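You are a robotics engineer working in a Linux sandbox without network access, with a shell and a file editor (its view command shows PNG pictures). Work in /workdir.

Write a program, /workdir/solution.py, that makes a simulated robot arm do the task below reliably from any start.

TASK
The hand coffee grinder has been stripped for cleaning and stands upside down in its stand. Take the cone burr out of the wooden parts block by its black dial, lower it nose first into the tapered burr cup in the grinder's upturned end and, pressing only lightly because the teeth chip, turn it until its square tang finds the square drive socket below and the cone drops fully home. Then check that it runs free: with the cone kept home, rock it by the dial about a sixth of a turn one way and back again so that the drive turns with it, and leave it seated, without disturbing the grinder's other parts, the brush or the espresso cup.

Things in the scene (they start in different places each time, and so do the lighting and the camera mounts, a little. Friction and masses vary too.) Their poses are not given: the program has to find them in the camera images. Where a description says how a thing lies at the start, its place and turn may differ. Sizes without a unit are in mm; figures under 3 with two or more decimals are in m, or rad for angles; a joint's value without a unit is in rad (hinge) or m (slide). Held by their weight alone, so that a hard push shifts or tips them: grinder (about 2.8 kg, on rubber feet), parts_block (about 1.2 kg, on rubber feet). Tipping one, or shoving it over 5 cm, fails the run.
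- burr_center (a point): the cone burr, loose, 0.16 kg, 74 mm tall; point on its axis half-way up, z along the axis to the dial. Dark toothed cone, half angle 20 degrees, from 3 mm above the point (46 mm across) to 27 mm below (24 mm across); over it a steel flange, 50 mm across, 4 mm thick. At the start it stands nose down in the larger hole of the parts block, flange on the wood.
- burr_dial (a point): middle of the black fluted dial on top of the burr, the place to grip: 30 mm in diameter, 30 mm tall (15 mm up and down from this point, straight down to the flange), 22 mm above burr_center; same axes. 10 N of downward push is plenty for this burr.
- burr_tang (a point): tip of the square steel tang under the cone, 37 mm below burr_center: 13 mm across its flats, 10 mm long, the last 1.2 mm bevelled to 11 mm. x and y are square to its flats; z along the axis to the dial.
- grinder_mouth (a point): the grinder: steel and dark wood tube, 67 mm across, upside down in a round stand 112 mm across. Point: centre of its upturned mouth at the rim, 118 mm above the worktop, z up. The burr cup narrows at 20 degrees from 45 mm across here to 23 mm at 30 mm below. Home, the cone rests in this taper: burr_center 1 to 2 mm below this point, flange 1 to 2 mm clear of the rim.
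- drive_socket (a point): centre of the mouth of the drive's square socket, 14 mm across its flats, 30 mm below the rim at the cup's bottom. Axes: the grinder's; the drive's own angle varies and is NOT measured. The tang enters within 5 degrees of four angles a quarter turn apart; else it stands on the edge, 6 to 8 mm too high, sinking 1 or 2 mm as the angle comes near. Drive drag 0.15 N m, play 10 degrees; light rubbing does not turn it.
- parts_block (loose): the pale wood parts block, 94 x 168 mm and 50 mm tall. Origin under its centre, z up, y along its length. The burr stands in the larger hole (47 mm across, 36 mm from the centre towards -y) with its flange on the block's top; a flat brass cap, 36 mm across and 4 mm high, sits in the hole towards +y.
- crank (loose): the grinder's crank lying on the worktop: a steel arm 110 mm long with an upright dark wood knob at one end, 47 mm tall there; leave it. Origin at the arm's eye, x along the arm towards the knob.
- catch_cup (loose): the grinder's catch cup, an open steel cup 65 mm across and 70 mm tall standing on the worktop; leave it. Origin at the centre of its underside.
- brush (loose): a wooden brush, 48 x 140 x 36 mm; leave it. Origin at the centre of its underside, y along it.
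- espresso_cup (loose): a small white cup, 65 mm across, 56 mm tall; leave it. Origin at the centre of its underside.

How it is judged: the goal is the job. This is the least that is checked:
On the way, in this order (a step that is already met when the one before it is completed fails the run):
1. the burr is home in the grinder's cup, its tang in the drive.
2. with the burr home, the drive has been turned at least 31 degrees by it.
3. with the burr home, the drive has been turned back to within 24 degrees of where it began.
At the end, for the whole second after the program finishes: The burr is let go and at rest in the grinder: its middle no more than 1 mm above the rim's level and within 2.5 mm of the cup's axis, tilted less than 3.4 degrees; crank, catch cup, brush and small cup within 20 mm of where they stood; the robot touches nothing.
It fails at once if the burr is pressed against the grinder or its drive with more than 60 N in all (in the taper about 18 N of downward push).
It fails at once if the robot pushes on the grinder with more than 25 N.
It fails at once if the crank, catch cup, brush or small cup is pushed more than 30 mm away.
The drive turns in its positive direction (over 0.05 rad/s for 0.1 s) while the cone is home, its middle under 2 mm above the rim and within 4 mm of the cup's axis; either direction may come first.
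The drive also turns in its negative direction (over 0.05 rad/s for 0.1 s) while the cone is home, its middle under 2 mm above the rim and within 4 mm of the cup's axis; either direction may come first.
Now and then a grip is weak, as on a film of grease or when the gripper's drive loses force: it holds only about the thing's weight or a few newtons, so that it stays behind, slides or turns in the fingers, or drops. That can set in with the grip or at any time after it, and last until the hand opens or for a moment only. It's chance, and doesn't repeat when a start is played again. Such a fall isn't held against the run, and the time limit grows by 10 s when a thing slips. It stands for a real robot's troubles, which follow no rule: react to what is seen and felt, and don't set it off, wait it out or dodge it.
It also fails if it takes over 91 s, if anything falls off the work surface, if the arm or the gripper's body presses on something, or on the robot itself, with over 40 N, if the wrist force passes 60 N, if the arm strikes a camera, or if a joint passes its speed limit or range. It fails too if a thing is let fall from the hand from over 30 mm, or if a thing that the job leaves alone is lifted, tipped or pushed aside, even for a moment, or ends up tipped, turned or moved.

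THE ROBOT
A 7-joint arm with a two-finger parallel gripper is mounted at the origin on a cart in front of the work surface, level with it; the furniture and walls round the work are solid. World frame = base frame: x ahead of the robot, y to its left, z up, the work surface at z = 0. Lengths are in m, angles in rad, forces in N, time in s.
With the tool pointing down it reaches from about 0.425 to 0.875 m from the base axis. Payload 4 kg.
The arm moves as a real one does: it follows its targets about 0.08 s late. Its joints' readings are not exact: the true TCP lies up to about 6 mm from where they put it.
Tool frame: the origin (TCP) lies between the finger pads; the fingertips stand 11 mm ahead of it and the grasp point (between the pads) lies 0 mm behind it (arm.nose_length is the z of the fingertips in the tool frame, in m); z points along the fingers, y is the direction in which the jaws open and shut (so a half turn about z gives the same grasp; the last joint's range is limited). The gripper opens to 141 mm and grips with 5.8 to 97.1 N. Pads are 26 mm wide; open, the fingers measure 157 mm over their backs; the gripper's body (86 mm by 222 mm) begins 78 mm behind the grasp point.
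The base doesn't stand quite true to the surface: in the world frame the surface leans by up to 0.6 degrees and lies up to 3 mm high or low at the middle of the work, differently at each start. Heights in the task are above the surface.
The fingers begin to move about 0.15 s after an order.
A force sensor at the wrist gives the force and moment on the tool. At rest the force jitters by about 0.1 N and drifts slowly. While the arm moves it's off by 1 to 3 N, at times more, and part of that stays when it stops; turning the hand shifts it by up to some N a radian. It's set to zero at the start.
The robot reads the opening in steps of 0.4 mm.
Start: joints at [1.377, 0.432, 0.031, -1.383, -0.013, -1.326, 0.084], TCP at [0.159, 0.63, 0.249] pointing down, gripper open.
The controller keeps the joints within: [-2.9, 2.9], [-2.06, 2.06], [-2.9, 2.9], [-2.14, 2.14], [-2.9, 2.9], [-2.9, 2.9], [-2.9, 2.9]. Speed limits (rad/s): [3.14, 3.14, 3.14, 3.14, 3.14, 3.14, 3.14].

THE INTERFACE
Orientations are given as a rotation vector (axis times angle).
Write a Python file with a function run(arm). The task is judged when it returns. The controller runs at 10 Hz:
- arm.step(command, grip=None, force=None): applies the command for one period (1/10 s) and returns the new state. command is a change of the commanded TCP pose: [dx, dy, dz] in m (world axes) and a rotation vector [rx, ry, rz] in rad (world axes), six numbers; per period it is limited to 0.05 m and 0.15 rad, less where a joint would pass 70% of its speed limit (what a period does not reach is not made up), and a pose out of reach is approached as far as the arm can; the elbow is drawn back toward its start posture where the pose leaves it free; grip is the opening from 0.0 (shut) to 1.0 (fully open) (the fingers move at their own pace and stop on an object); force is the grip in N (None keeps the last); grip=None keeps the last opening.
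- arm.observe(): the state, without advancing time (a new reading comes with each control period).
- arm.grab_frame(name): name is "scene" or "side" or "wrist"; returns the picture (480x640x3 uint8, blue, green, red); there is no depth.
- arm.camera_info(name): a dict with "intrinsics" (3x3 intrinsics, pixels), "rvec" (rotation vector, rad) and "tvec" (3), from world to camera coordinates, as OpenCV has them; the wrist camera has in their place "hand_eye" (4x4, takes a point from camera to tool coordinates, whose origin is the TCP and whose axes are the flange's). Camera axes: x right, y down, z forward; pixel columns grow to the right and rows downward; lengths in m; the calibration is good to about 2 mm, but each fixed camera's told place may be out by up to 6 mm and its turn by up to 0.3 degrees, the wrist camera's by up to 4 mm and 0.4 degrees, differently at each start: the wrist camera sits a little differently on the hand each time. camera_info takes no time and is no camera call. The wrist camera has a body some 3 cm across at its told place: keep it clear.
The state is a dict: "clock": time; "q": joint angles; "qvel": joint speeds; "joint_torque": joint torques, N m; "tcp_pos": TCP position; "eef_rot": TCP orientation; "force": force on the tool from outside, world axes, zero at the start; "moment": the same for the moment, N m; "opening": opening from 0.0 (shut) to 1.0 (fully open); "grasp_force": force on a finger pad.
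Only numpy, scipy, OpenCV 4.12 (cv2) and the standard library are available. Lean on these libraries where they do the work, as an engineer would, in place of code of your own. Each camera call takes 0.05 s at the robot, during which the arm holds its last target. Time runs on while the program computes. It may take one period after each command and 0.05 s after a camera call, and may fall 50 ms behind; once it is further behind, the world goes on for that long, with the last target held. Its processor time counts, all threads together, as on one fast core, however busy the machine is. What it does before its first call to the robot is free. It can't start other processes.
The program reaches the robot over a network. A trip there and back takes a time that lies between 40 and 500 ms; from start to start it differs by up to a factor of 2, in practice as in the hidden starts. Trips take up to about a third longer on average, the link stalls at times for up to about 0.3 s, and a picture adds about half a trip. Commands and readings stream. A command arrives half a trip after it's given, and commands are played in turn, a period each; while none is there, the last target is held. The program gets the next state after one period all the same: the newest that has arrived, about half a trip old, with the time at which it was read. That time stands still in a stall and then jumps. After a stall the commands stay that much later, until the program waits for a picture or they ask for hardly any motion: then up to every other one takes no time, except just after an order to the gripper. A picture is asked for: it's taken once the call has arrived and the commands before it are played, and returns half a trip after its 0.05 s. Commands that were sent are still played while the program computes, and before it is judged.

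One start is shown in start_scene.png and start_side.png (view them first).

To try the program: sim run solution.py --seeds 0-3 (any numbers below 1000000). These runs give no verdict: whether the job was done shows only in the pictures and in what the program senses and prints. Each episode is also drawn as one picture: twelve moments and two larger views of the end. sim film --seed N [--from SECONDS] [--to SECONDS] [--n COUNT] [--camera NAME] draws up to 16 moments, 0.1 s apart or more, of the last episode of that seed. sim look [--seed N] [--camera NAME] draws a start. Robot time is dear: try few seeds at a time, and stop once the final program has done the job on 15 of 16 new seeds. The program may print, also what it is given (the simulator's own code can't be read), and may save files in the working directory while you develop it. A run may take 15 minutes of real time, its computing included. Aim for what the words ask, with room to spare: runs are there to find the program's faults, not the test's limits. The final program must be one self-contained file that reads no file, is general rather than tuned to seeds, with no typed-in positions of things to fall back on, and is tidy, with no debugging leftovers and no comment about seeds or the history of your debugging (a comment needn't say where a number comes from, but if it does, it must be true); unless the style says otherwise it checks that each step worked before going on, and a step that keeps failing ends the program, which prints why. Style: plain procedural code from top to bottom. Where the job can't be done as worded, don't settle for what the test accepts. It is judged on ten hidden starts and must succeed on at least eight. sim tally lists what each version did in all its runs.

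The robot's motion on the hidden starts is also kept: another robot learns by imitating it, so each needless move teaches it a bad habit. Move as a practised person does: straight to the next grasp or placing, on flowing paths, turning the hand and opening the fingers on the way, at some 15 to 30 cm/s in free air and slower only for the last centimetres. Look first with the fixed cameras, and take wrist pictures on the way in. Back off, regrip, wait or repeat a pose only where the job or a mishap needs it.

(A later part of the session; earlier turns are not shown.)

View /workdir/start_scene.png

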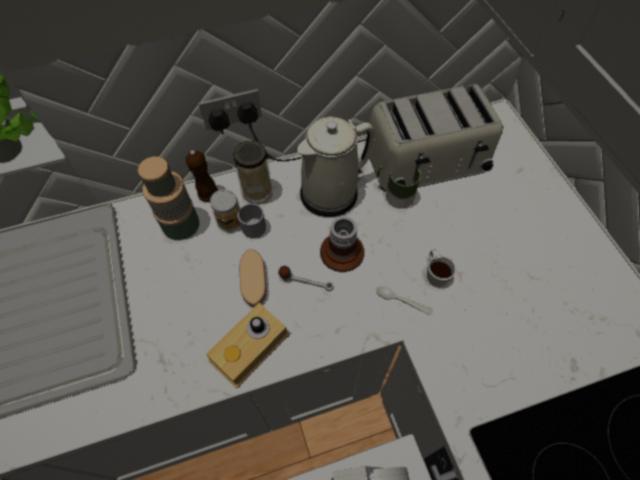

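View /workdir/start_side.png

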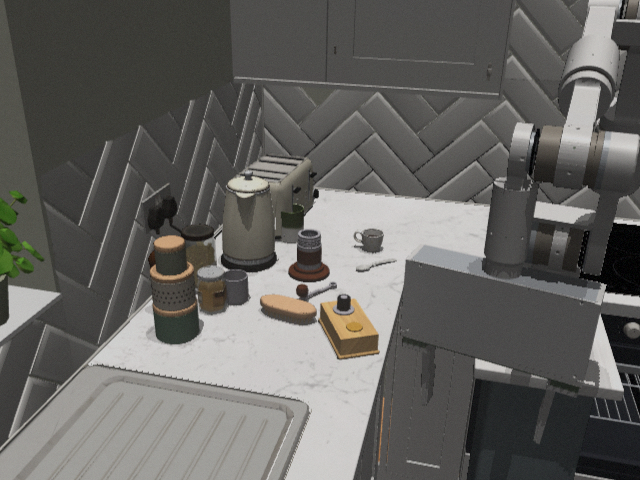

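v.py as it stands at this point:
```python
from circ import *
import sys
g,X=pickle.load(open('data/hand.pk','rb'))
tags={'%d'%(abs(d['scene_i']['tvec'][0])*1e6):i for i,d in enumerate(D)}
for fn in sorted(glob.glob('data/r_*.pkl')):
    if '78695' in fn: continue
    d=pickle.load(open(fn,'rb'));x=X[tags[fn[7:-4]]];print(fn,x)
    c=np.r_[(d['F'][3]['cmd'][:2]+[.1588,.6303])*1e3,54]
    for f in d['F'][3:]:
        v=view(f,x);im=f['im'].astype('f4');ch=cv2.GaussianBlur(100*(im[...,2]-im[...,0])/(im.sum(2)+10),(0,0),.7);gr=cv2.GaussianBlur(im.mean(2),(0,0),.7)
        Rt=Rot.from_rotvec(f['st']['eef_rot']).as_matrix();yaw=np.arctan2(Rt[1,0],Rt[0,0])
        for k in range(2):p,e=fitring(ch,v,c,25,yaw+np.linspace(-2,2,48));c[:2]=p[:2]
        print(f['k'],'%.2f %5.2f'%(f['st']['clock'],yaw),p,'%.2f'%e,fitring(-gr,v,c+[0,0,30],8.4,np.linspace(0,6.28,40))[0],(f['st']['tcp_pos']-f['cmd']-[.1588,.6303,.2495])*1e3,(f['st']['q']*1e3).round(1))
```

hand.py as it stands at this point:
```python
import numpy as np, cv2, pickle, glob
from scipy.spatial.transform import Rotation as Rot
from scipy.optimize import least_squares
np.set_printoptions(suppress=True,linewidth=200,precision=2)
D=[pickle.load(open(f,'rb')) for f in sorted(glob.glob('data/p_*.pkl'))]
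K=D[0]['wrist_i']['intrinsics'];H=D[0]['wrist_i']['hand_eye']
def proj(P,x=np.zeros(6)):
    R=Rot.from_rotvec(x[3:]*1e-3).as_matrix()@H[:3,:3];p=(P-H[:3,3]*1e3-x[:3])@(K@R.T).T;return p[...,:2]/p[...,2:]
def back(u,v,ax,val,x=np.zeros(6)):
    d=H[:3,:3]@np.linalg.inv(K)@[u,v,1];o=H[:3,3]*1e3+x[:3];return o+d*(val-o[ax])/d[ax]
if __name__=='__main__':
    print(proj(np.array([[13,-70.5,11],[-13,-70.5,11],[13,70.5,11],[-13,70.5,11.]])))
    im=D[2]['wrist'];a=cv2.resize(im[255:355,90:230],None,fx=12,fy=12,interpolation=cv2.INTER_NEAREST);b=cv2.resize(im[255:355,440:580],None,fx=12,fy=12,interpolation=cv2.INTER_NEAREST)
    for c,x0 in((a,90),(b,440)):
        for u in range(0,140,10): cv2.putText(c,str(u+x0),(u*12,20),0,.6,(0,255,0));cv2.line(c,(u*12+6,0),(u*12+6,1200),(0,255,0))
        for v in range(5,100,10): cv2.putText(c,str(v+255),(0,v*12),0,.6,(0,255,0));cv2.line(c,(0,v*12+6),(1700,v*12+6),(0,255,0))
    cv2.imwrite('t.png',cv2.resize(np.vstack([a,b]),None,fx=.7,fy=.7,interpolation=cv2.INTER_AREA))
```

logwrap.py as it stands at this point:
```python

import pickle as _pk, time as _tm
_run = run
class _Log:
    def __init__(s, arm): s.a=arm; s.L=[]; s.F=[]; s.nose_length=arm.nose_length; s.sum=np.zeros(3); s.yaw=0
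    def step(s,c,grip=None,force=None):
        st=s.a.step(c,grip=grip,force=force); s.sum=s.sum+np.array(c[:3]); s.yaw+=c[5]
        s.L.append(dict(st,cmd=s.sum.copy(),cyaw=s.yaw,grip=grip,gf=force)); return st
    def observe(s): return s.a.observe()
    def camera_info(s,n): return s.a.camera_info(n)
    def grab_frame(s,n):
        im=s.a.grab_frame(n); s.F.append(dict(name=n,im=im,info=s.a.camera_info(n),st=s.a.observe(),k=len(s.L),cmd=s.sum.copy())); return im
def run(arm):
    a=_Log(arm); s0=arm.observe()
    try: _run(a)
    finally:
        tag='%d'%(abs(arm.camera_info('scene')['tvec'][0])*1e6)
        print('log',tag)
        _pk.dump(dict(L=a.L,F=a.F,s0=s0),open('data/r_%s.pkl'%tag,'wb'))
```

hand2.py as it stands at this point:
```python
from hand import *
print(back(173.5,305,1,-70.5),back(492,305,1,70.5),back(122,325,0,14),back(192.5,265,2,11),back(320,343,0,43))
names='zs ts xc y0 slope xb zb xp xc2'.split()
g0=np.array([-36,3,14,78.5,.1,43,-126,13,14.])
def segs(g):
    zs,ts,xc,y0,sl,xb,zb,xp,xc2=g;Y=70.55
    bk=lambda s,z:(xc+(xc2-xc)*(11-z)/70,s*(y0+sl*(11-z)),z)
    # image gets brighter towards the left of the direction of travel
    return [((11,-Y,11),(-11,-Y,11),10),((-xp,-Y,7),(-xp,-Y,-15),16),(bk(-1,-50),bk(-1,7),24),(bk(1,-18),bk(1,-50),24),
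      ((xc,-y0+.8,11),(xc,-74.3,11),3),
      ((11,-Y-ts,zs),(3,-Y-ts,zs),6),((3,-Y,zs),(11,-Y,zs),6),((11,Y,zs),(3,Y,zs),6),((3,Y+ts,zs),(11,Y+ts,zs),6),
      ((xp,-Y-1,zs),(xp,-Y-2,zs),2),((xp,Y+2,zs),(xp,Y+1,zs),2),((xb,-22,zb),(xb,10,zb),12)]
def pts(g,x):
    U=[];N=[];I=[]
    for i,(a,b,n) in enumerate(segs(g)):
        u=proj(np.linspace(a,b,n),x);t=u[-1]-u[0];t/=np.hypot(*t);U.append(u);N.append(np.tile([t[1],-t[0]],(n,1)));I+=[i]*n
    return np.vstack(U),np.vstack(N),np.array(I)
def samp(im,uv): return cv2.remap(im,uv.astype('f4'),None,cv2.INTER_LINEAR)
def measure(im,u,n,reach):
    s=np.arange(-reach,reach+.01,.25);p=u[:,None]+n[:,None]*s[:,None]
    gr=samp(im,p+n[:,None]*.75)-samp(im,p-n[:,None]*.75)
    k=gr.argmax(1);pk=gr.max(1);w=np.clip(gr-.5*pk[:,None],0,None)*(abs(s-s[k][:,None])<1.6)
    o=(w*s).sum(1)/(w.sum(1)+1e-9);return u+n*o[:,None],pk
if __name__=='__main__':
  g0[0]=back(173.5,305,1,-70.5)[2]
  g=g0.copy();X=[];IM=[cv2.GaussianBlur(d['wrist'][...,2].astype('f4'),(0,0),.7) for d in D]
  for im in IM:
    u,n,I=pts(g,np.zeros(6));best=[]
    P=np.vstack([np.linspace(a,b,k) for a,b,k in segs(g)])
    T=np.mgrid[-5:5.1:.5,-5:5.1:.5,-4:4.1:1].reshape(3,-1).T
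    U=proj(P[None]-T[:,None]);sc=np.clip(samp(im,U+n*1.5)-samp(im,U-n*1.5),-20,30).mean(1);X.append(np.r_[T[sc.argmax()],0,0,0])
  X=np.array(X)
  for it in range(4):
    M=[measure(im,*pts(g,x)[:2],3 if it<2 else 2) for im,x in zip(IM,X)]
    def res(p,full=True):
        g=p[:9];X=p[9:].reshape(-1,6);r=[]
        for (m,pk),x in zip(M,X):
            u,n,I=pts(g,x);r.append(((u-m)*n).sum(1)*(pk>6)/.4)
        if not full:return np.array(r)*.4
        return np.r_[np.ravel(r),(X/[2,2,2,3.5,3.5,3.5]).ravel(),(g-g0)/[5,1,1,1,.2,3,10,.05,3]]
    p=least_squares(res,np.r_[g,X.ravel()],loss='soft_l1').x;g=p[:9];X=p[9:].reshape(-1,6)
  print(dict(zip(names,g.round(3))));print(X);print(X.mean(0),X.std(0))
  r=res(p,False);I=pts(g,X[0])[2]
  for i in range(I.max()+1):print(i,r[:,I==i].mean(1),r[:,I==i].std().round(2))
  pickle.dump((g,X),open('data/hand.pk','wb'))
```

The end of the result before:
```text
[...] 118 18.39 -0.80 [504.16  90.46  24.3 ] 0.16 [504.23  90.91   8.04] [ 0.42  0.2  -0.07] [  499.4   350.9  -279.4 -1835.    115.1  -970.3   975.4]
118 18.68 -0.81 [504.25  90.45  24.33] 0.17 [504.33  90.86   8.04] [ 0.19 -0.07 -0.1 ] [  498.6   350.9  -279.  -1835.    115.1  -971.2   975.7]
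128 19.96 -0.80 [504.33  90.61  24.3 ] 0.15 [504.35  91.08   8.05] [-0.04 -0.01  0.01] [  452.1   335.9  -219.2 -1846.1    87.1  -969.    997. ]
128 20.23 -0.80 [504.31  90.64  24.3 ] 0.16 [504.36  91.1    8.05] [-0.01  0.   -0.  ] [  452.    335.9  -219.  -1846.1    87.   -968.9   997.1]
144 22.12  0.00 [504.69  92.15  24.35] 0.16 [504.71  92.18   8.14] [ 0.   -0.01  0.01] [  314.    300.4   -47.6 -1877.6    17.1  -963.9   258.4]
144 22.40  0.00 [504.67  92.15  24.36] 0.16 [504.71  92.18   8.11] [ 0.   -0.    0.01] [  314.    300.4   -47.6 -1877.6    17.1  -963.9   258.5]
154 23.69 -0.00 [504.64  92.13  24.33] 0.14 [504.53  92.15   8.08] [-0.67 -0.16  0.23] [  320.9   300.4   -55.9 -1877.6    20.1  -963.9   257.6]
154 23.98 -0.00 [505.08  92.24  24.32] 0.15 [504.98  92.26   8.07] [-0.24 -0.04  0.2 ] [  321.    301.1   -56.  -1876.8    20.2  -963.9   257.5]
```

```bash
cd /workdir; cat > part1.py <<'E'
"""Seat the cone burr in the upturned coffee grinder and check that it runs free."""
import cv2
import numpy as np
from scipy.optimize import least_squares
from scipy.spatial.transform import Rotation

DT = 0.1
UP = np.array([0.0, 0.0, 1.0])
START_TCP = np.array([0.1588, 0.6303, 0.2495])  # the controller's target when the program begins

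# The burr is located by the centre of its dial's top, the grinder by the centre of its mouth.
TOP_IN_BLOCK = 0.084    # dial top above the worktop
TOP_TO_TANG = 0.074
RIM_HEIGHT = 0.118
TOP_ON_EDGE = 0.044     # dial top above the rim while the tang stands on the socket's edge
TOP_AT_HOME = 0.0355    # dial top above the rim with the cone home
GRIP_DEPTH = 0.013      # TCP below the dial top

# ---------------------------------------------------------------- seeing

BLACK, STEEL, WHITE = (0.1, 0.1, 0.1), (0.7, 0.7, 0.7), (1.0, 1.0, 1.0)
WOOD, BROWN = (0.35, 0.65, 0.9), (0.1, 0.17, 0.4)
# Bands of colour on an upright round thing: radius, height, half angle facing the camera, colour.
BURR_BANDS = [(0.015, 0.062, 55, BLACK), (0.015, 0.069, 55, BLACK), (0.015, 0.076, 55, BLACK),
              (0.003, 0.084, 160, STEEL), (0.021, 0.054, 90, STEEL),
              (0.032, 0.050, 110, WOOD), (0.039, 0.050, 110, WOOD)]
GRINDER_BANDS = [(0.049, 0.012, 100, BROWN), (0.033, 0.048, 60, BROWN), (0.033, 0.064, 60, BROWN),
                 (0.033, 0.086, 60, STEEL), (0.033, 0.105, 60, STEEL), (0.028, 0.118, 160, STEEL),
                 (0.066, 0.0, 90, WHITE)]

# Weights on blue, green and red that make an edge stand out.
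GREY, RED, WARM = (1 / 3, 1 / 3, 1 / 3), (0, 0, 1), (-1, 0, 1)
# Edges of the open hand in the tool frame (mm): from, to, number of points.
# On every edge the picture is brighter to the left of the direction of travel.
HAND_EDGES = [((11, -70.55, 11), (-11, -70.55, 11), 10), ((-12.2, -70.55, 7), (-12.2, -70.55, -15), 16),
              ((13, -82.14, -50), (13, -78.44, 7), 24), ((13, 80.06, -18), (13, 82.14, -50), 24),
              ((13, -77.4, 11), (13, -74.3, 11), 3),
              ((11, -73.63, -41.2), (3, -73.63, -41.2), 6), ((3, -70.55, -41.2), (11, -70.55, -41.2), 6),
              ((11, 70.55, -41.2), (3, 70.55, -41.2), 6), ((3, 73.63, -41.2), (11, 73.63, -41.2), 6),
              ((12.2, -71.55, -41.2), (12.2, -72.55, -41.2), 2), ((12.2, 72.55, -41.2), (12.2, 71.55, -41.2), 2),
              ((43.84, -22, -131), (43.84, 10, -131), 12)]


def make_view(image, intrinsics, camera_pose):
    """A picture with its camera; camera_pose (4x4) takes camera coordinates to the frame of interest."""
    return {"image": cv2.GaussianBlur(image.astype(np.float32), (0, 0), 0.7),
            "matrix": intrinsics @ camera_pose[:3, :3].T, "eye": camera_pose[:3, 3]}


def pose_matrix(rotvec, position):
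    pose = np.eye(4)
    pose[:3, :3] = Rotation.from_rotvec(rotvec).as_matrix()
    pose[:3, 3] = position
    return pose


def fixed_view(arm, name):
    info = arm.camera_info(name)
    return make_view(arm.grab_frame(name), info["intrinsics"], np.linalg.inv(pose_matrix(info["rvec"], info["tvec"])))


def project(view, points):
    rays = (points - view["eye"]) @ view["matrix"].T
    return rays[..., :2] / rays[..., 2:]


def sample(view, pixels):
    return cv2.remap(view["image"], pixels.astype(np.float32), None, cv2.INTER_LINEAR,
                     borderMode=cv2.BORDER_REPLICATE)


def grid(*axes):
    return np.stack(np.meshgrid(*axes, indexing="ij"), -1).reshape(-1, len(axes))


def band_match(view, bands, places):
    """Correlation of the picture with the colour bands of a thing standing at each of the places."""
    facing = np.arctan2(view["eye"][1] - places[:, 1], view["eye"][0] - places[:, 0])[:, None]
    radius, height, span = np.repeat([band[:3] for band in bands], 7, axis=0).T
    angle = facing + np.radians(span) * np.tile(np.linspace(-1, 1, 7), len(bands))
    points = np.stack([places[:, :1] + radius * np.cos(angle), places[:, 1:] + radius * np.sin(angle),
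                       np.broadcast_to(height, angle.shape)], -1)
    opponent = np.array([GREY, WARM, (0, -1, 1)], np.float32).T
    seen = sample(view, project(view, points)) @ opponent
    wanted = np.repeat([band[3] for band in bands], 7, axis=0) @ opponent
    seen, wanted = seen - seen.mean(1, keepdims=True), wanted - wanted.mean(0)
    return (seen * wanted).sum((1, 2)) / np.sqrt(((seen ** 2).sum((1, 2)) + 2000) * (wanted ** 2).sum())


def find_standing(views, bands):
    """Rough place on the worktop where both fixed cameras see the bands, and the quality of the match."""
    xs, ys = np.arange(0.33, 0.80, 0.005), np.arange(-0.48, 0.48, 0.005)
    places = grid(xs, ys)
    maps = []
    for view in views:
        shade = sample(view, project(view, np.c_[places, np.full(len(places), bands[1][1])])[:, None])[:, 0] @ GREY
        dark = shade < 0.8 * np.percentile(shade, 70)
        dark &= project(view, np.c_[places, np.zeros(len(places))])[:, 1] < view["image"].shape[0]
        score = np.zeros(len(places), np.float32)
        score[dark] = band_match(view, bands, places[dark])
        maps.append(score.reshape(len(xs), len(ys)))
    # The two cameras may disagree by a cell or two.
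    both = sum(cv2.dilate(score, np.ones((3, 3))) + 0.1 * score for score in maps) / 2.2
    return places[both.argmax()], both.max()


def arc(radius, height, start, stop, count, colour):
    """A level arc; taken anticlockwise it is brighter inside, taken clockwise brighter outside."""
    angle = np.linspace(start, stop, count)
    return np.c_[radius * np.cos(angle), radius * np.sin(angle), np.full(count, height)], colour


def fit_edges(view, curves, origin, shifts, spread):
    """Fit 3D curves, given relative to origin, to the edges in a picture.

    The best of the trial shifts is refined; spread is the expected size of the shift (three numbers)
    or of the shift and a turn about origin (six). Returns these and the share of the edge that was found.
    """
    points = np.vstack([curve for curve, _ in curves])
    colours = np.vstack([np.tile(colour, (len(curve), 1)) for curve, colour in curves]).astype(np.float32)
    along = np.vstack([np.gradient(project(view, origin + curve), axis=0) for curve, _ in curves])
    normal = np.c_[along[:, 1], -along[:, 0]] / np.hypot(*along.T)[:, None]

    def contrast(pixels, gap):
        return ((sample(view, pixels + gap * normal) - sample(view, pixels - gap * normal)) * colours).sum(-1)

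    def pixels_at(x):
        turned = Rotation.from_rotvec(x[3:]).apply(points) if len(x) == 6 else points
        return project(view, origin + x[:3] + turned)

    scores = np.clip(contrast(project(view, origin + shifts[:, None] + points), 1.5), -15, 20).mean(1)
    x = np.r_[shifts[scores.argmax()], np.zeros(len(spread) - 3)]
    for reach in (3.5, 2.0):
        pixels = pixels_at(x)
        offsets = np.arange(-reach, reach + 0.01, 0.25)[:, None]
        profile = contrast(pixels + offsets[..., None] * normal, 0.75)
        peak = profile.max(0)
        weight = np.clip(profile - peak / 2, 0, None) * (abs(offsets - offsets[profile.argmax(0), 0]) < 1.6)
        edge = pixels + normal * ((weight * offsets).sum(0) / (weight.sum(0) + 1e-9))[:, None]
        strong = peak > 4

        def misfit(x):
            return ((pixels_at(x) - edge) * normal).sum(1)

        x = least_squares(lambda x: np.r_[misfit(x)[strong] / 0.35, x / spread], x,
                          x_scale=spread, loss="soft_l1", ftol=1e-4).x
    return x, np.mean(strong & (abs(misfit(x)) < 0.7))


def calibrate_wrist(arm):
    """The wrist camera's true pose on the hand, from the open hand's own edges in its picture."""
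    info = arm.camera_info("wrist")
    view = make_view(arm.grab_frame("wrist"), info["intrinsics"], info["hand_eye"])
    curves = [(np.linspace(a, b, count) / 1000 - view["eye"], RED) for a, b, count in HAND_EDGES]
    across = np.arange(-0.005, 0.0051, 0.0007)
    x, found = fit_edges(view, curves, view["eye"], grid(across, across, across[1::3]), np.repeat([0.002, 0.003], 3))
    error = pose_matrix(x[3:], view["eye"] + x[:3]) @ pose_matrix(np.zeros(3), -view["eye"])
    return np.linalg.inv(error) @ info["hand_eye"], found


def facing_angle(view, place):
    return np.arctan2(*(view["eye"] - place)[1::-1])


def see_burr_in_block(view, guess):
    """Dial top of the burr standing in the block."""
    front = facing_angle(view, guess)
    curves = [arc(0.0083, 0, 0, 6.15, 40, GREY), arc(0.025, -0.034, front + 1.0, front - 1.0, 24, WARM),
              arc(0.025, -0.030, front + 2.0, front + 1.4, 12, WARM), arc(0.025, -0.030, front - 1.4, front - 2.0, 12, WARM)]
    across = np.arange(-0.02, 0.0201, 0.001)
    shift, found = fit_edges(view, curves, guess, grid(across, across, [0]), np.array([0.02, 0.02, 0.005]))
    return guess + shift, found


def see_dial(view, guess, sideways, vertical):
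    """Dial top of an upright burr, from the steel cap and the dial's foot."""
    front = facing_angle(view, guess)
    curves = [arc(0.0083, 0, 0, 6.15, 40, GREY), arc(0.0150, -0.030, front + 0.9, front - 0.9, 14, GREY)]
    across = np.arange(-0.004, 0.0041, 0.001)
    shifts = grid(across, across, np.arange(-0.027, 0.0121, 0.003))
    shift, found = fit_edges(view, curves, guess, shifts, np.array([sideways, sideways, vertical]))
    return guess + shift, found


def see_mouth(view, guess):
    """Centre of the grinder's mouth, from the dark cup's upper edge and the drive at its bottom."""
    curves = [arc(0.023, 0, 6.2, 0, 72, GREY), arc(0.0114, -0.030, 0, 6.1, 24, GREY)]
    across = np.arange(-0.02, 0.0201, 0.001)
    shift, found = fit_edges(view, curves, guess, grid(across, across, [0]), np.array([0.02, 0.02, 0.005]))
    return guess + shift, found
E
cat > v.py <<'E'
from part1 import *
import pickle,glob,time
np.set_printoptions(suppress=True,linewidth=200,precision=2)
class A:
    def __init__(s,d):s.d=d
    def grab_frame(s,n):return s.d[n]
    def camera_info(s,n):return s.d[n+'_i']
HE={}
for f in sorted(glob.glob('data/p_*.pkl')):
    d=pickle.load(open(f,'rb'));a=A(d);t=time.time();V=[fixed_view(a,n) for n in('scene','side')]
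    b=find_standing(V,BURR_BANDS);g=find_standing(V,GRINDER_BANDS);t1=time.time();H,q=calibrate_wrist(a);H0=d['wrist_i']['hand_eye']
    HE['%d'%(abs(d['scene_i']['tvec'][0])*1e6)]=H
    print(b[0]*1e3,'%.2f'%b[1],g[0]*1e3,'%.2f'%g[1],'%.2f %.2f'%(t1-t,time.time()-t1),(H-H0)[:3,3]*1e3,Rotation.from_matrix(H[:3,:3]@H0[:3,:3].T).as_rotvec()*1e3,'%.2f'%q)
for tag,ks,guess in(('78695',[3,4,10,17,18],[.579,.136,.084]),('87332',[6,22,26,30],[.506,.093,.084]),('60995',[6,22,26,30],[.576,.074,.084])):
    d=pickle.load(open('data/r_%s.pkl'%tag,'rb'))
    for k in ks:
        f=d['F'][k];v=make_view(f['im'],f['info']['intrinsics'],pose_matrix(f['st']['eef_rot'],f['st']['tcp_pos'])@HE[tag]);t=time.time()
        p,q=see_burr_in_block(v,np.array(guess));t=time.time()-t;p2,q2=see_dial(v,p,.01,.01);print(tag,k,p*1e3,'%.2f %.3f'%(q,t),p2*1e3,q2)
    if tag=='78695':
      for f in d['F'][-2:]:
        v=make_view(f['im'],f['info']['intrinsics'],pose_matrix(f['st']['eef_rot'],f['st']['tcp_pos'])@HE[tag]);p,q=see_mouth(v,np.array([.515,-.2,.118]));print(p*1e3,q)
E
python v.py
```

```text
[505.  95.] 0.97 [625. -65.] 0.80 0.30 0.03 [0.48 2.4  0.03] [-3.   -0.17  1.75] 0.90
[580. 140.] 0.97 [ 515. -205.] 0.81 0.19 0.03 [ 0.58 -2.07  0.33] [-6.36  2.72  1.05] 0.92
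[575.  75.] 0.96 [ 540. -245.] 0.84 0.19 0.03 [ 1.61 -0.89 -1.29] [ 0.29  0.63 -4.07] 0.93
[410. 190.] 0.97 [ 515. -245.] 0.80 0.29 0.04 [-1.02 -0.46  1.27] [-3.31 -1.66  0.69] 0.91
[490.  90.] 0.93 [ 590. -215.] 0.78 0.27 0.03 [-5.27 -1.78 -2.75] [-2.59  7.71 -5.26] 0.93
[520. 130.] 0.97 [ 560. -225.] 0.78 0.27 0.03 [-0.21  0.13 -2.87] [ -1.57 -10.9    5.02] 0.95
[590. 190.] 0.95 [ 450. -255.] 0.82 0.25 0.03 [-1.12 -1.5   2.25] [-2.9   1.18  1.5 ] 0.96
[540.   0.] 0.96 [ 475. -150.] 0.73 0.20 0.02 [-0.77  1.49  0.46] [ 0.5  -0.91  4.13] 0.95
[465. 130.] 0.90 [ 535. -175.] 0.78 0.21 0.02 [-0.07  1.25  0.28] [ 1.28 -0.46 -3.91] 0.96
[480. 185.] 0.94 [ 610. -145.] 0.73 0.25 0.03 [-0.51 -1.58  0.82] [ 0.09 -4.83  0.06] 0.99
[475. 205.] 0.96 [ 630. -275.] 0.75 0.21 0.03 [ 1.28  2.16 -2.48] [-3.9  -1.21  1.86] 0.89
[455. 175.] 0.87 [ 550. -260.] 0.85 0.26 0.03 [ 1.87 -0.57 -2.07] [ 4.83  0.3  -1.42] 0.94
[540. 165.] 0.96 [435. -25.] 0.82 0.22 0.03 [-2.15 -0.45  2.09] [-4.4  -1.34 -2.14] 0.90
[480. 165.] 0.98 [ 570. -290.] 0.84 0.22 0.03 [-0.5  -2.18  1.46] [ 0.64 -4.19 -2.07] 0.88
78695 3 [576.79 133.39  80.97] 1.00 0.027 [575.73 133.14  78.14] 0.9629629629629629
78695 4 [576.51 134.3   80.59] 1.00 0.026 [575.46 134.1   78.2 ] 0.9074074074074074
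78695 10 [576.64 134.53  81.21] 1.00 0.030 [575.76 134.34  79.34] 0.8703703703703703
78695 17 [576.23 134.37  81.36] 0.99 0.026 [576.19 134.01  80.96] 0.9259259259259259
78695 18 [576.71 134.49  81.18] 1.00 0.023 [575.88 135.16  78.88] 0.8518518518518519
[ 517.84 -204.87  117.52] 0.9895833333333334
[ 516.57 -206.85  117.83] 1.0
87332 6 [502.21  91.79  76.96] 1.00 0.027 [501.27  91.83  74.44] 0.9444444444444444
87332 22 [502.37  91.41  76.79] 1.00 0.023 [501.71  90.49  73.84] 0.9629629629629629
87332 26 [502.38  92.56  76.8 ] 1.00 0.023 [501.52  93.57  73.26] 0.9814814814814815
87332 30 [502.35  92.1   76.51] 1.00 0.023 [501.48  92.13  74.13] 0.9814814814814815
60995 6 [567.28  66.17  77.69] 1.00 0.023 [565.8   65.85  74.2 ] 0.9629629629629629
60995 22 [567.68  66.42  78.86] 1.00 0.024 [566.59  65.1   74.86] 0.9814814814814815
60995 26 [567.34  66.57  78.26] 0.99 0.023 [566.1   67.51  74.07] 0.9814814814814815
60995 30 [567.2   66.4   77.32] 0.99 0.022 [565.9   66.1   74.27] 0.9814814814814815
```

```bash
cd /workdir; python - <<'E'
s=open('part1.py').read()
s=s.replace('''def fit_edges(view, curves, origin, shifts, spread):
    """Fit 3D curves, given relative to origin, to the edges in a picture.

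    The best of the trial shifts is refined; spread is the expected size of the shift (three numbers)
    or of the shift and a turn about origin (six). Returns these and the share of the edge that was found.
''','''def fit_edges(view, curves, origin, trials, spread):
    """Fit 3D curves, given relative to origin, to the edges in a picture.

    The unknown is a shift (three numbers) or a shift and a small turn about origin (six), of the expected
    size spread. The best of the trials is refined. Returns it and the share of the edges that was found.
''')
s=s.replace('''        turned = Rotation.from_rotvec(x[3:]).apply(points) if len(x) == 6 else points
        return project(view, origin + x[:3] + turned)

    scores = np.clip(contrast(project(view, origin + shifts[:, None] + points), 1.5), -15, 20).mean(1)
    x = np.r_[shifts[scores.argmax()], np.zeros(len(spread) - 3)]
''','''        turn = np.cross(x[..., 3:], points) if len(spread) == 6 else 0
        return project(view, origin + points + x[..., :3] + turn)

    x = trials[np.clip(contrast(pixels_at(trials[:, None]), 1.5), -15, 20).mean(1).argmax()]
''')
s=s.replace('''    x, found = fit_edges(view, curves, view["eye"], grid(across, across, across[1::3]), np.repeat([0.002, 0.003], 3))
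''','''    spread = np.repeat([0.002, 0.003], 3)
    x, _ = fit_edges(view, curves[:-1], view["eye"], grid(across, across, across[1::3], [0], [0], [0]), spread)
    # The fingers leave open a swing of the camera about them; the body's near edge settles it.
    swings = np.outer(np.arange(-0.015, 0.015, 0.0005), [-0.17, 0, -0.07, 0, 1, 0])
    x, found = fit_edges(view, curves, view["eye"], x + swings, spread)
''')
s=s.replace('arc(0.0083','arc(0.00838').replace('arc(0.025,','arc(0.0247,').replace('arc(0.0150','arc(0.0144')
open('part1.py','w').write(s)
s=open('v.py').read()
s=s.replace("HE={}","HE={};T=[]").replace("    print(b[0]","""    im=cv2.resize(d['wrist'][250:370,100:580],None,fx=2,fy=2);v=make_view(d['wrist'],d['wrist_i']['intrinsics'],H)
    for u in project(v,np.vstack([np.linspace(*e) for e in HAND_EDGES])/1e3): cv2.circle(im,tuple(np.round((u-[100,250])*2+.5).astype(int)),1,(0,255,0),-1)
    T.append(im)
    print(b[0]""")+"cv2.imwrite('t.png',np.vstack([np.hstack(T[i:i+2]) for i in range(0,14,2)]))\n"
open('v.py','w').write(s)
E
python v.py
```

View /workdir/t.png

```text
[505.  95.] 0.97 [625. -65.] 0.80 0.22 0.05 [0.48 2.42 0.03] [-2.94 -0.17  1.78] 0.90
[580. 140.] 0.97 [ 515. -205.] 0.81 0.22 0.05 [ 0.58 -2.03  0.33] [-6.19  2.71  1.11] 0.92
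[575.  75.] 0.96 [ 540. -245.] 0.84 0.21 0.05 [ 1.61 -0.87 -1.29] [ 0.37  0.62 -4.06] 0.93
[410. 190.] 0.97 [ 515. -245.] 0.80 0.26 0.06 [-1.03 -0.48  1.26] [-3.4  -1.66  0.66] 0.91
[490.  90.] 0.93 [ 590. -215.] 0.78 0.26 0.07 [-5.27 -1.77 -2.75] [-2.57  7.69 -5.27] 0.93
[520. 130.] 0.97 [ 560. -225.] 0.78 0.27 0.05 [-0.2   0.11 -2.86] [ -1.65 -10.93   4.98] 0.94
[590. 190.] 0.95 [ 450. -255.] 0.82 0.34 0.06 [-1.12 -1.49  2.25] [-2.84  1.2   1.52] 0.96
[540.   0.] 0.96 [ 475. -150.] 0.73 0.26 0.05 [-0.76  1.49  0.46] [ 0.51 -0.94  4.13] 0.95
[465. 130.] 0.90 [ 535. -175.] 0.78 0.26 0.05 [-0.07  1.25  0.28] [ 1.29 -0.49 -3.89] 0.96
[480. 185.] 0.94 [ 610. -145.] 0.73 0.25 0.05 [-0.51 -1.59  0.82] [ 0.05 -4.83  0.03] 0.99
[475. 205.] 0.96 [ 630. -275.] 0.75 0.22 0.06 [ 1.28  2.15 -2.48] [-3.94 -1.2   1.84] 0.89
[455. 175.] 0.87 [ 550. -260.] 0.85 0.29 0.06 [ 1.87 -0.58 -2.07] [ 4.79  0.29 -1.44] 0.94
[540. 165.] 0.96 [435. -25.] 0.82 0.25 0.06 [-2.15 -0.45  2.09] [-4.38 -1.33 -2.14] 0.90
[480. 165.] 0.98 [ 570. -290.] 0.84 0.29 0.05 [-0.51 -2.16  1.45] [ 0.73 -4.14 -2.04] 0.88
78695 3 [577.57 133.52  83.63] 1.00 0.027 [576.84 133.34  81.3 ] 1.0
78695 4 [577.27 134.4   82.63] 1.00 0.024 [576.56 134.25  80.73] 1.0
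78695 10 [577.4  134.62  83.31] 1.00 0.024 [576.87 134.5   81.93] 1.0
78695 17 [576.71 134.97  83.47] 0.99 0.024 [576.69 134.66  82.86] 0.9814814814814815
78695 18 [577.33 134.05  83.32] 1.00 0.025 [576.77 134.48  81.47] 1.0
[ 517.84 -204.85  117.52] 0.9895833333333334
[ 516.57 -206.84  117.82] 1.0
87332 6 [502.98  91.83  79.16] 1.00 0.027 [502.09  91.85  76.42] 0.9814814814814815
87332 22 [502.88  91.97  78.96] 1.00 0.026 [502.39  91.22  76.28] 1.0
87332 26 [502.95  92.02  79.1 ] 0.99 0.027 [502.22  92.95  75.62] 1.0
87332 30 [503.12  92.14  78.76] 1.00 0.026 [502.25  92.15  76.05] 0.9629629629629629
60995 6 [568.09  66.31  79.88] 1.00 0.025 [566.93  66.03  76.83] 1.0
60995 22 [568.2   67.05  81.  ] 1.00 0.028 [567.33  66.    77.51] 1.0
60995 26 [567.99  66.1   80.49] 0.98 0.025 [566.78  67.07  76.09] 0.9629629629629629
60995 30 [568.    66.54  79.49] 0.99 0.029 [567.03  66.29  76.94] 1.0
```

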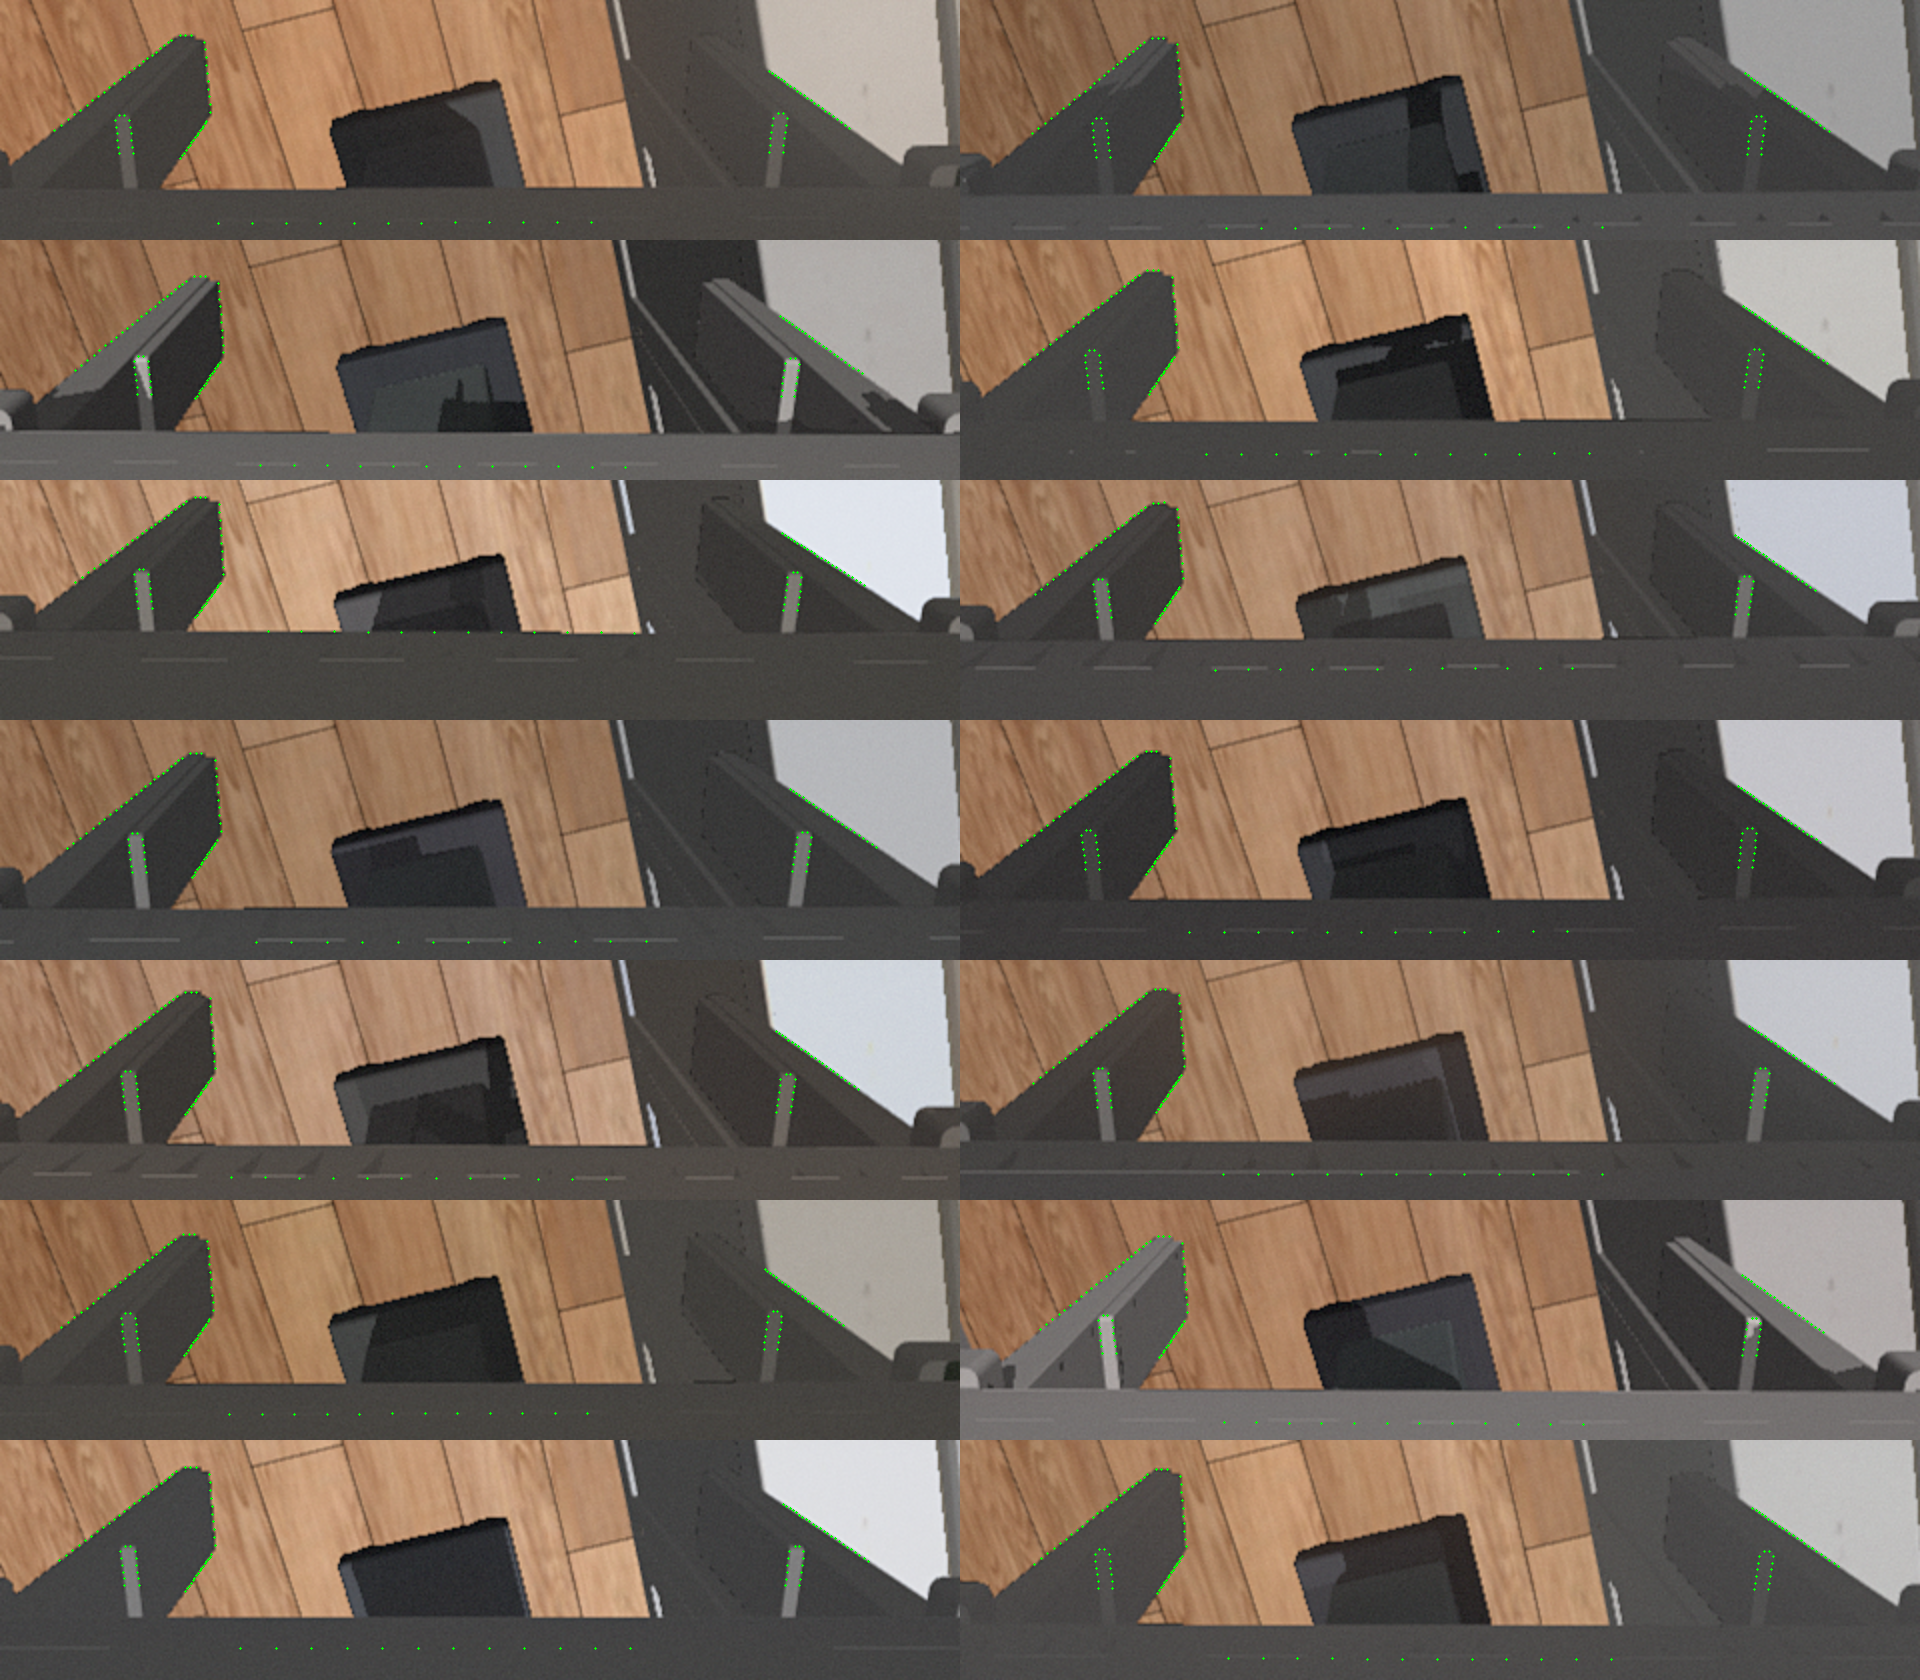

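```bash
cd /workdir; python - <<'E'
s=open('hand2.py').read()
s=s.replace("g0=np.array([-36,3,14,78.5,.1,43,-126,13,14.])","g0=np.array([-41,3,13,78.2,.065,43,-122,12.2,13.])").replace("g0[0]=back(173.5,305,1,-70.5)[2]","pass")
s=s.replace("    def res(p,full=True):","""    for (m,pk),im in zip(M,IM):
        us=np.r_[np.linspace(225,255,6),np.linspace(372,400,6)];mm,pp=measure(im,np.c_[us,us*0+338],np.tile([0,-1.],(12,1)),16);m[-12:]=mm;pk[-12:]=pp
    def res(p,full=True):""")
s=s.replace("return np.r_[np.ravel(r),","r=np.ravel(r);r=np.sign(r)*np.sqrt(2*(np.sqrt(1+r*r)-1))\n        return np.r_[r,").replace(",loss='soft_l1').x;g=p","  ).x;g=p").replace("[5,1,1,1,.2,3,10,.05,3]","[5,1,1,1,.2,10,30,1,3]").replace("((xb,-22,zb),(xb,10,zb),12)","((xb,-22,zb),(xb,10,zb),12)")
open('hand2.py','w').write(s)
E
python hand2.py
```

```text
[ 11.15 -70.5  -38.06] [ 12.27  70.5  -40.37] [ 14.   -80.21 -62.2 ] [ 13.71 -78.64  11.  ] [  43.     -5.41 -124.55]
{'zs': np.float64(-41.15), 'ts': np.float64(3.076), 'xc': np.float64(13.03), 'y0': np.float64(78.16), 'slope': np.float64(0.068), 'xb': np.float64(28.179), 'zb': np.float64(-98.882), 'xp': np.float64(12.155), 'xc2': np.float64(12.831)}
[[ 0.33  2.4   0.01 -3.13  0.69  1.98]
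 [ 0.98 -1.8   0.58 -5.19 -0.01  1.87]
 [ 1.71 -0.6  -1.18  1.88 -0.13 -3.73]
 [-1.44 -0.5   1.11 -3.61  0.85  0.8 ]
 [-3.63 -1.28 -1.98 -0.65 -2.48 -3.16]
 [-1.9  -0.02 -3.57 -1.72 -0.62  3.58]
 [-1.28 -1.34  2.23 -2.06  2.08  1.71]
 [-1.35  1.48  0.23  0.7   2.66  3.75]
 [-0.22  1.19  0.26  0.9   0.35 -3.66]
 [-0.63 -1.52  0.83  0.39 -4.16  0.3 ]
 [ 1.18  2.38 -2.46 -2.71 -0.72  2.04]
 [ 1.73 -0.51 -2.07  5.22  1.05 -1.39]
 [-2.35 -0.32  2.05 -3.72 -0.21 -1.88]
 [-0.35 -2.06  1.59  1.16 -5.28 -1.59]]
[-0.52 -0.18 -0.17 -0.9  -0.42  0.05] [1.54 1.43 1.73 2.69 2.13 2.5 ]
0 [-0.04  0.06  0.09 -0.07  0.    0.09  0.07  0.01 -0.06 -0.09  0.03 -0.06  0.02 -0.08] 0.26
1 [-0.   -0.06 -0.02  0.01  0.05 -0.02  0.02  0.02 -0.04  0.04  0.01 -0.06  0.02  0.  ] 0.15
2 [-0.01  0.   -0.05 -0.07 -0.02  0.04  0.05  0.09 -0.   -0.02 -0.01 -0.07 -0.   -0.  ] 0.19
3 [ 0.03  0.03 -0.02  0.01 -0.01 -0.02 -0.01 -0.01  0.05 -0.01 -0.07  0.01  0.01  0.02] 0.1
4 [-0.09 -0.5   0.39  0.29  0.3  -0.23 -0.07 -0.22 -0.45  0.06  0.38  0.27 -0.01 -0.24] 0.29
5 [-0.05 -0.04 -0.66 -0.13 -0.04 -0.   -0.    0.03  0.02 -0.11 -0.04  0.07 -0.02 -0.08] 0.28
6 [-0.06 -0.07 -0.06 -0.02  0.07 -0.02 -0.02 -0.15 -0.05 -0.07  0.02  0.09  0.02 -0.1 ] 0.11
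7 [ 0.01 -0.    0.14  0.07  0.04  0.05  0.09  0.02 -0.    0.08  0.02  0.03 -0.02 -0.01] 0.1
8 [ 0.07  0.05  0.1   0.1   0.03 -0.02  0.09 -0.01  0.11  0.06 -0.06  0.01  0.01  0.02] 0.1
9 [ 0.03  0.   -0.17 -0.15 -0.05 -0.21 -0.16  0.07  0.06 -0.19 -0.1  -0.05 -0.09  0.  ] 0.12
10 [ 0.03  0.    0.17  0.    0.05  0.13  0.1   0.35  0.12 -0.12  0.04  0.48 -0.02  0.  ] 0.2
11 [-0.01 -0.02  0.03 -0.06  0.03  0.01 -0.02 -0.02 -0.03 -0.    0.   -0.45 -0.01  0.02] 0.57
```

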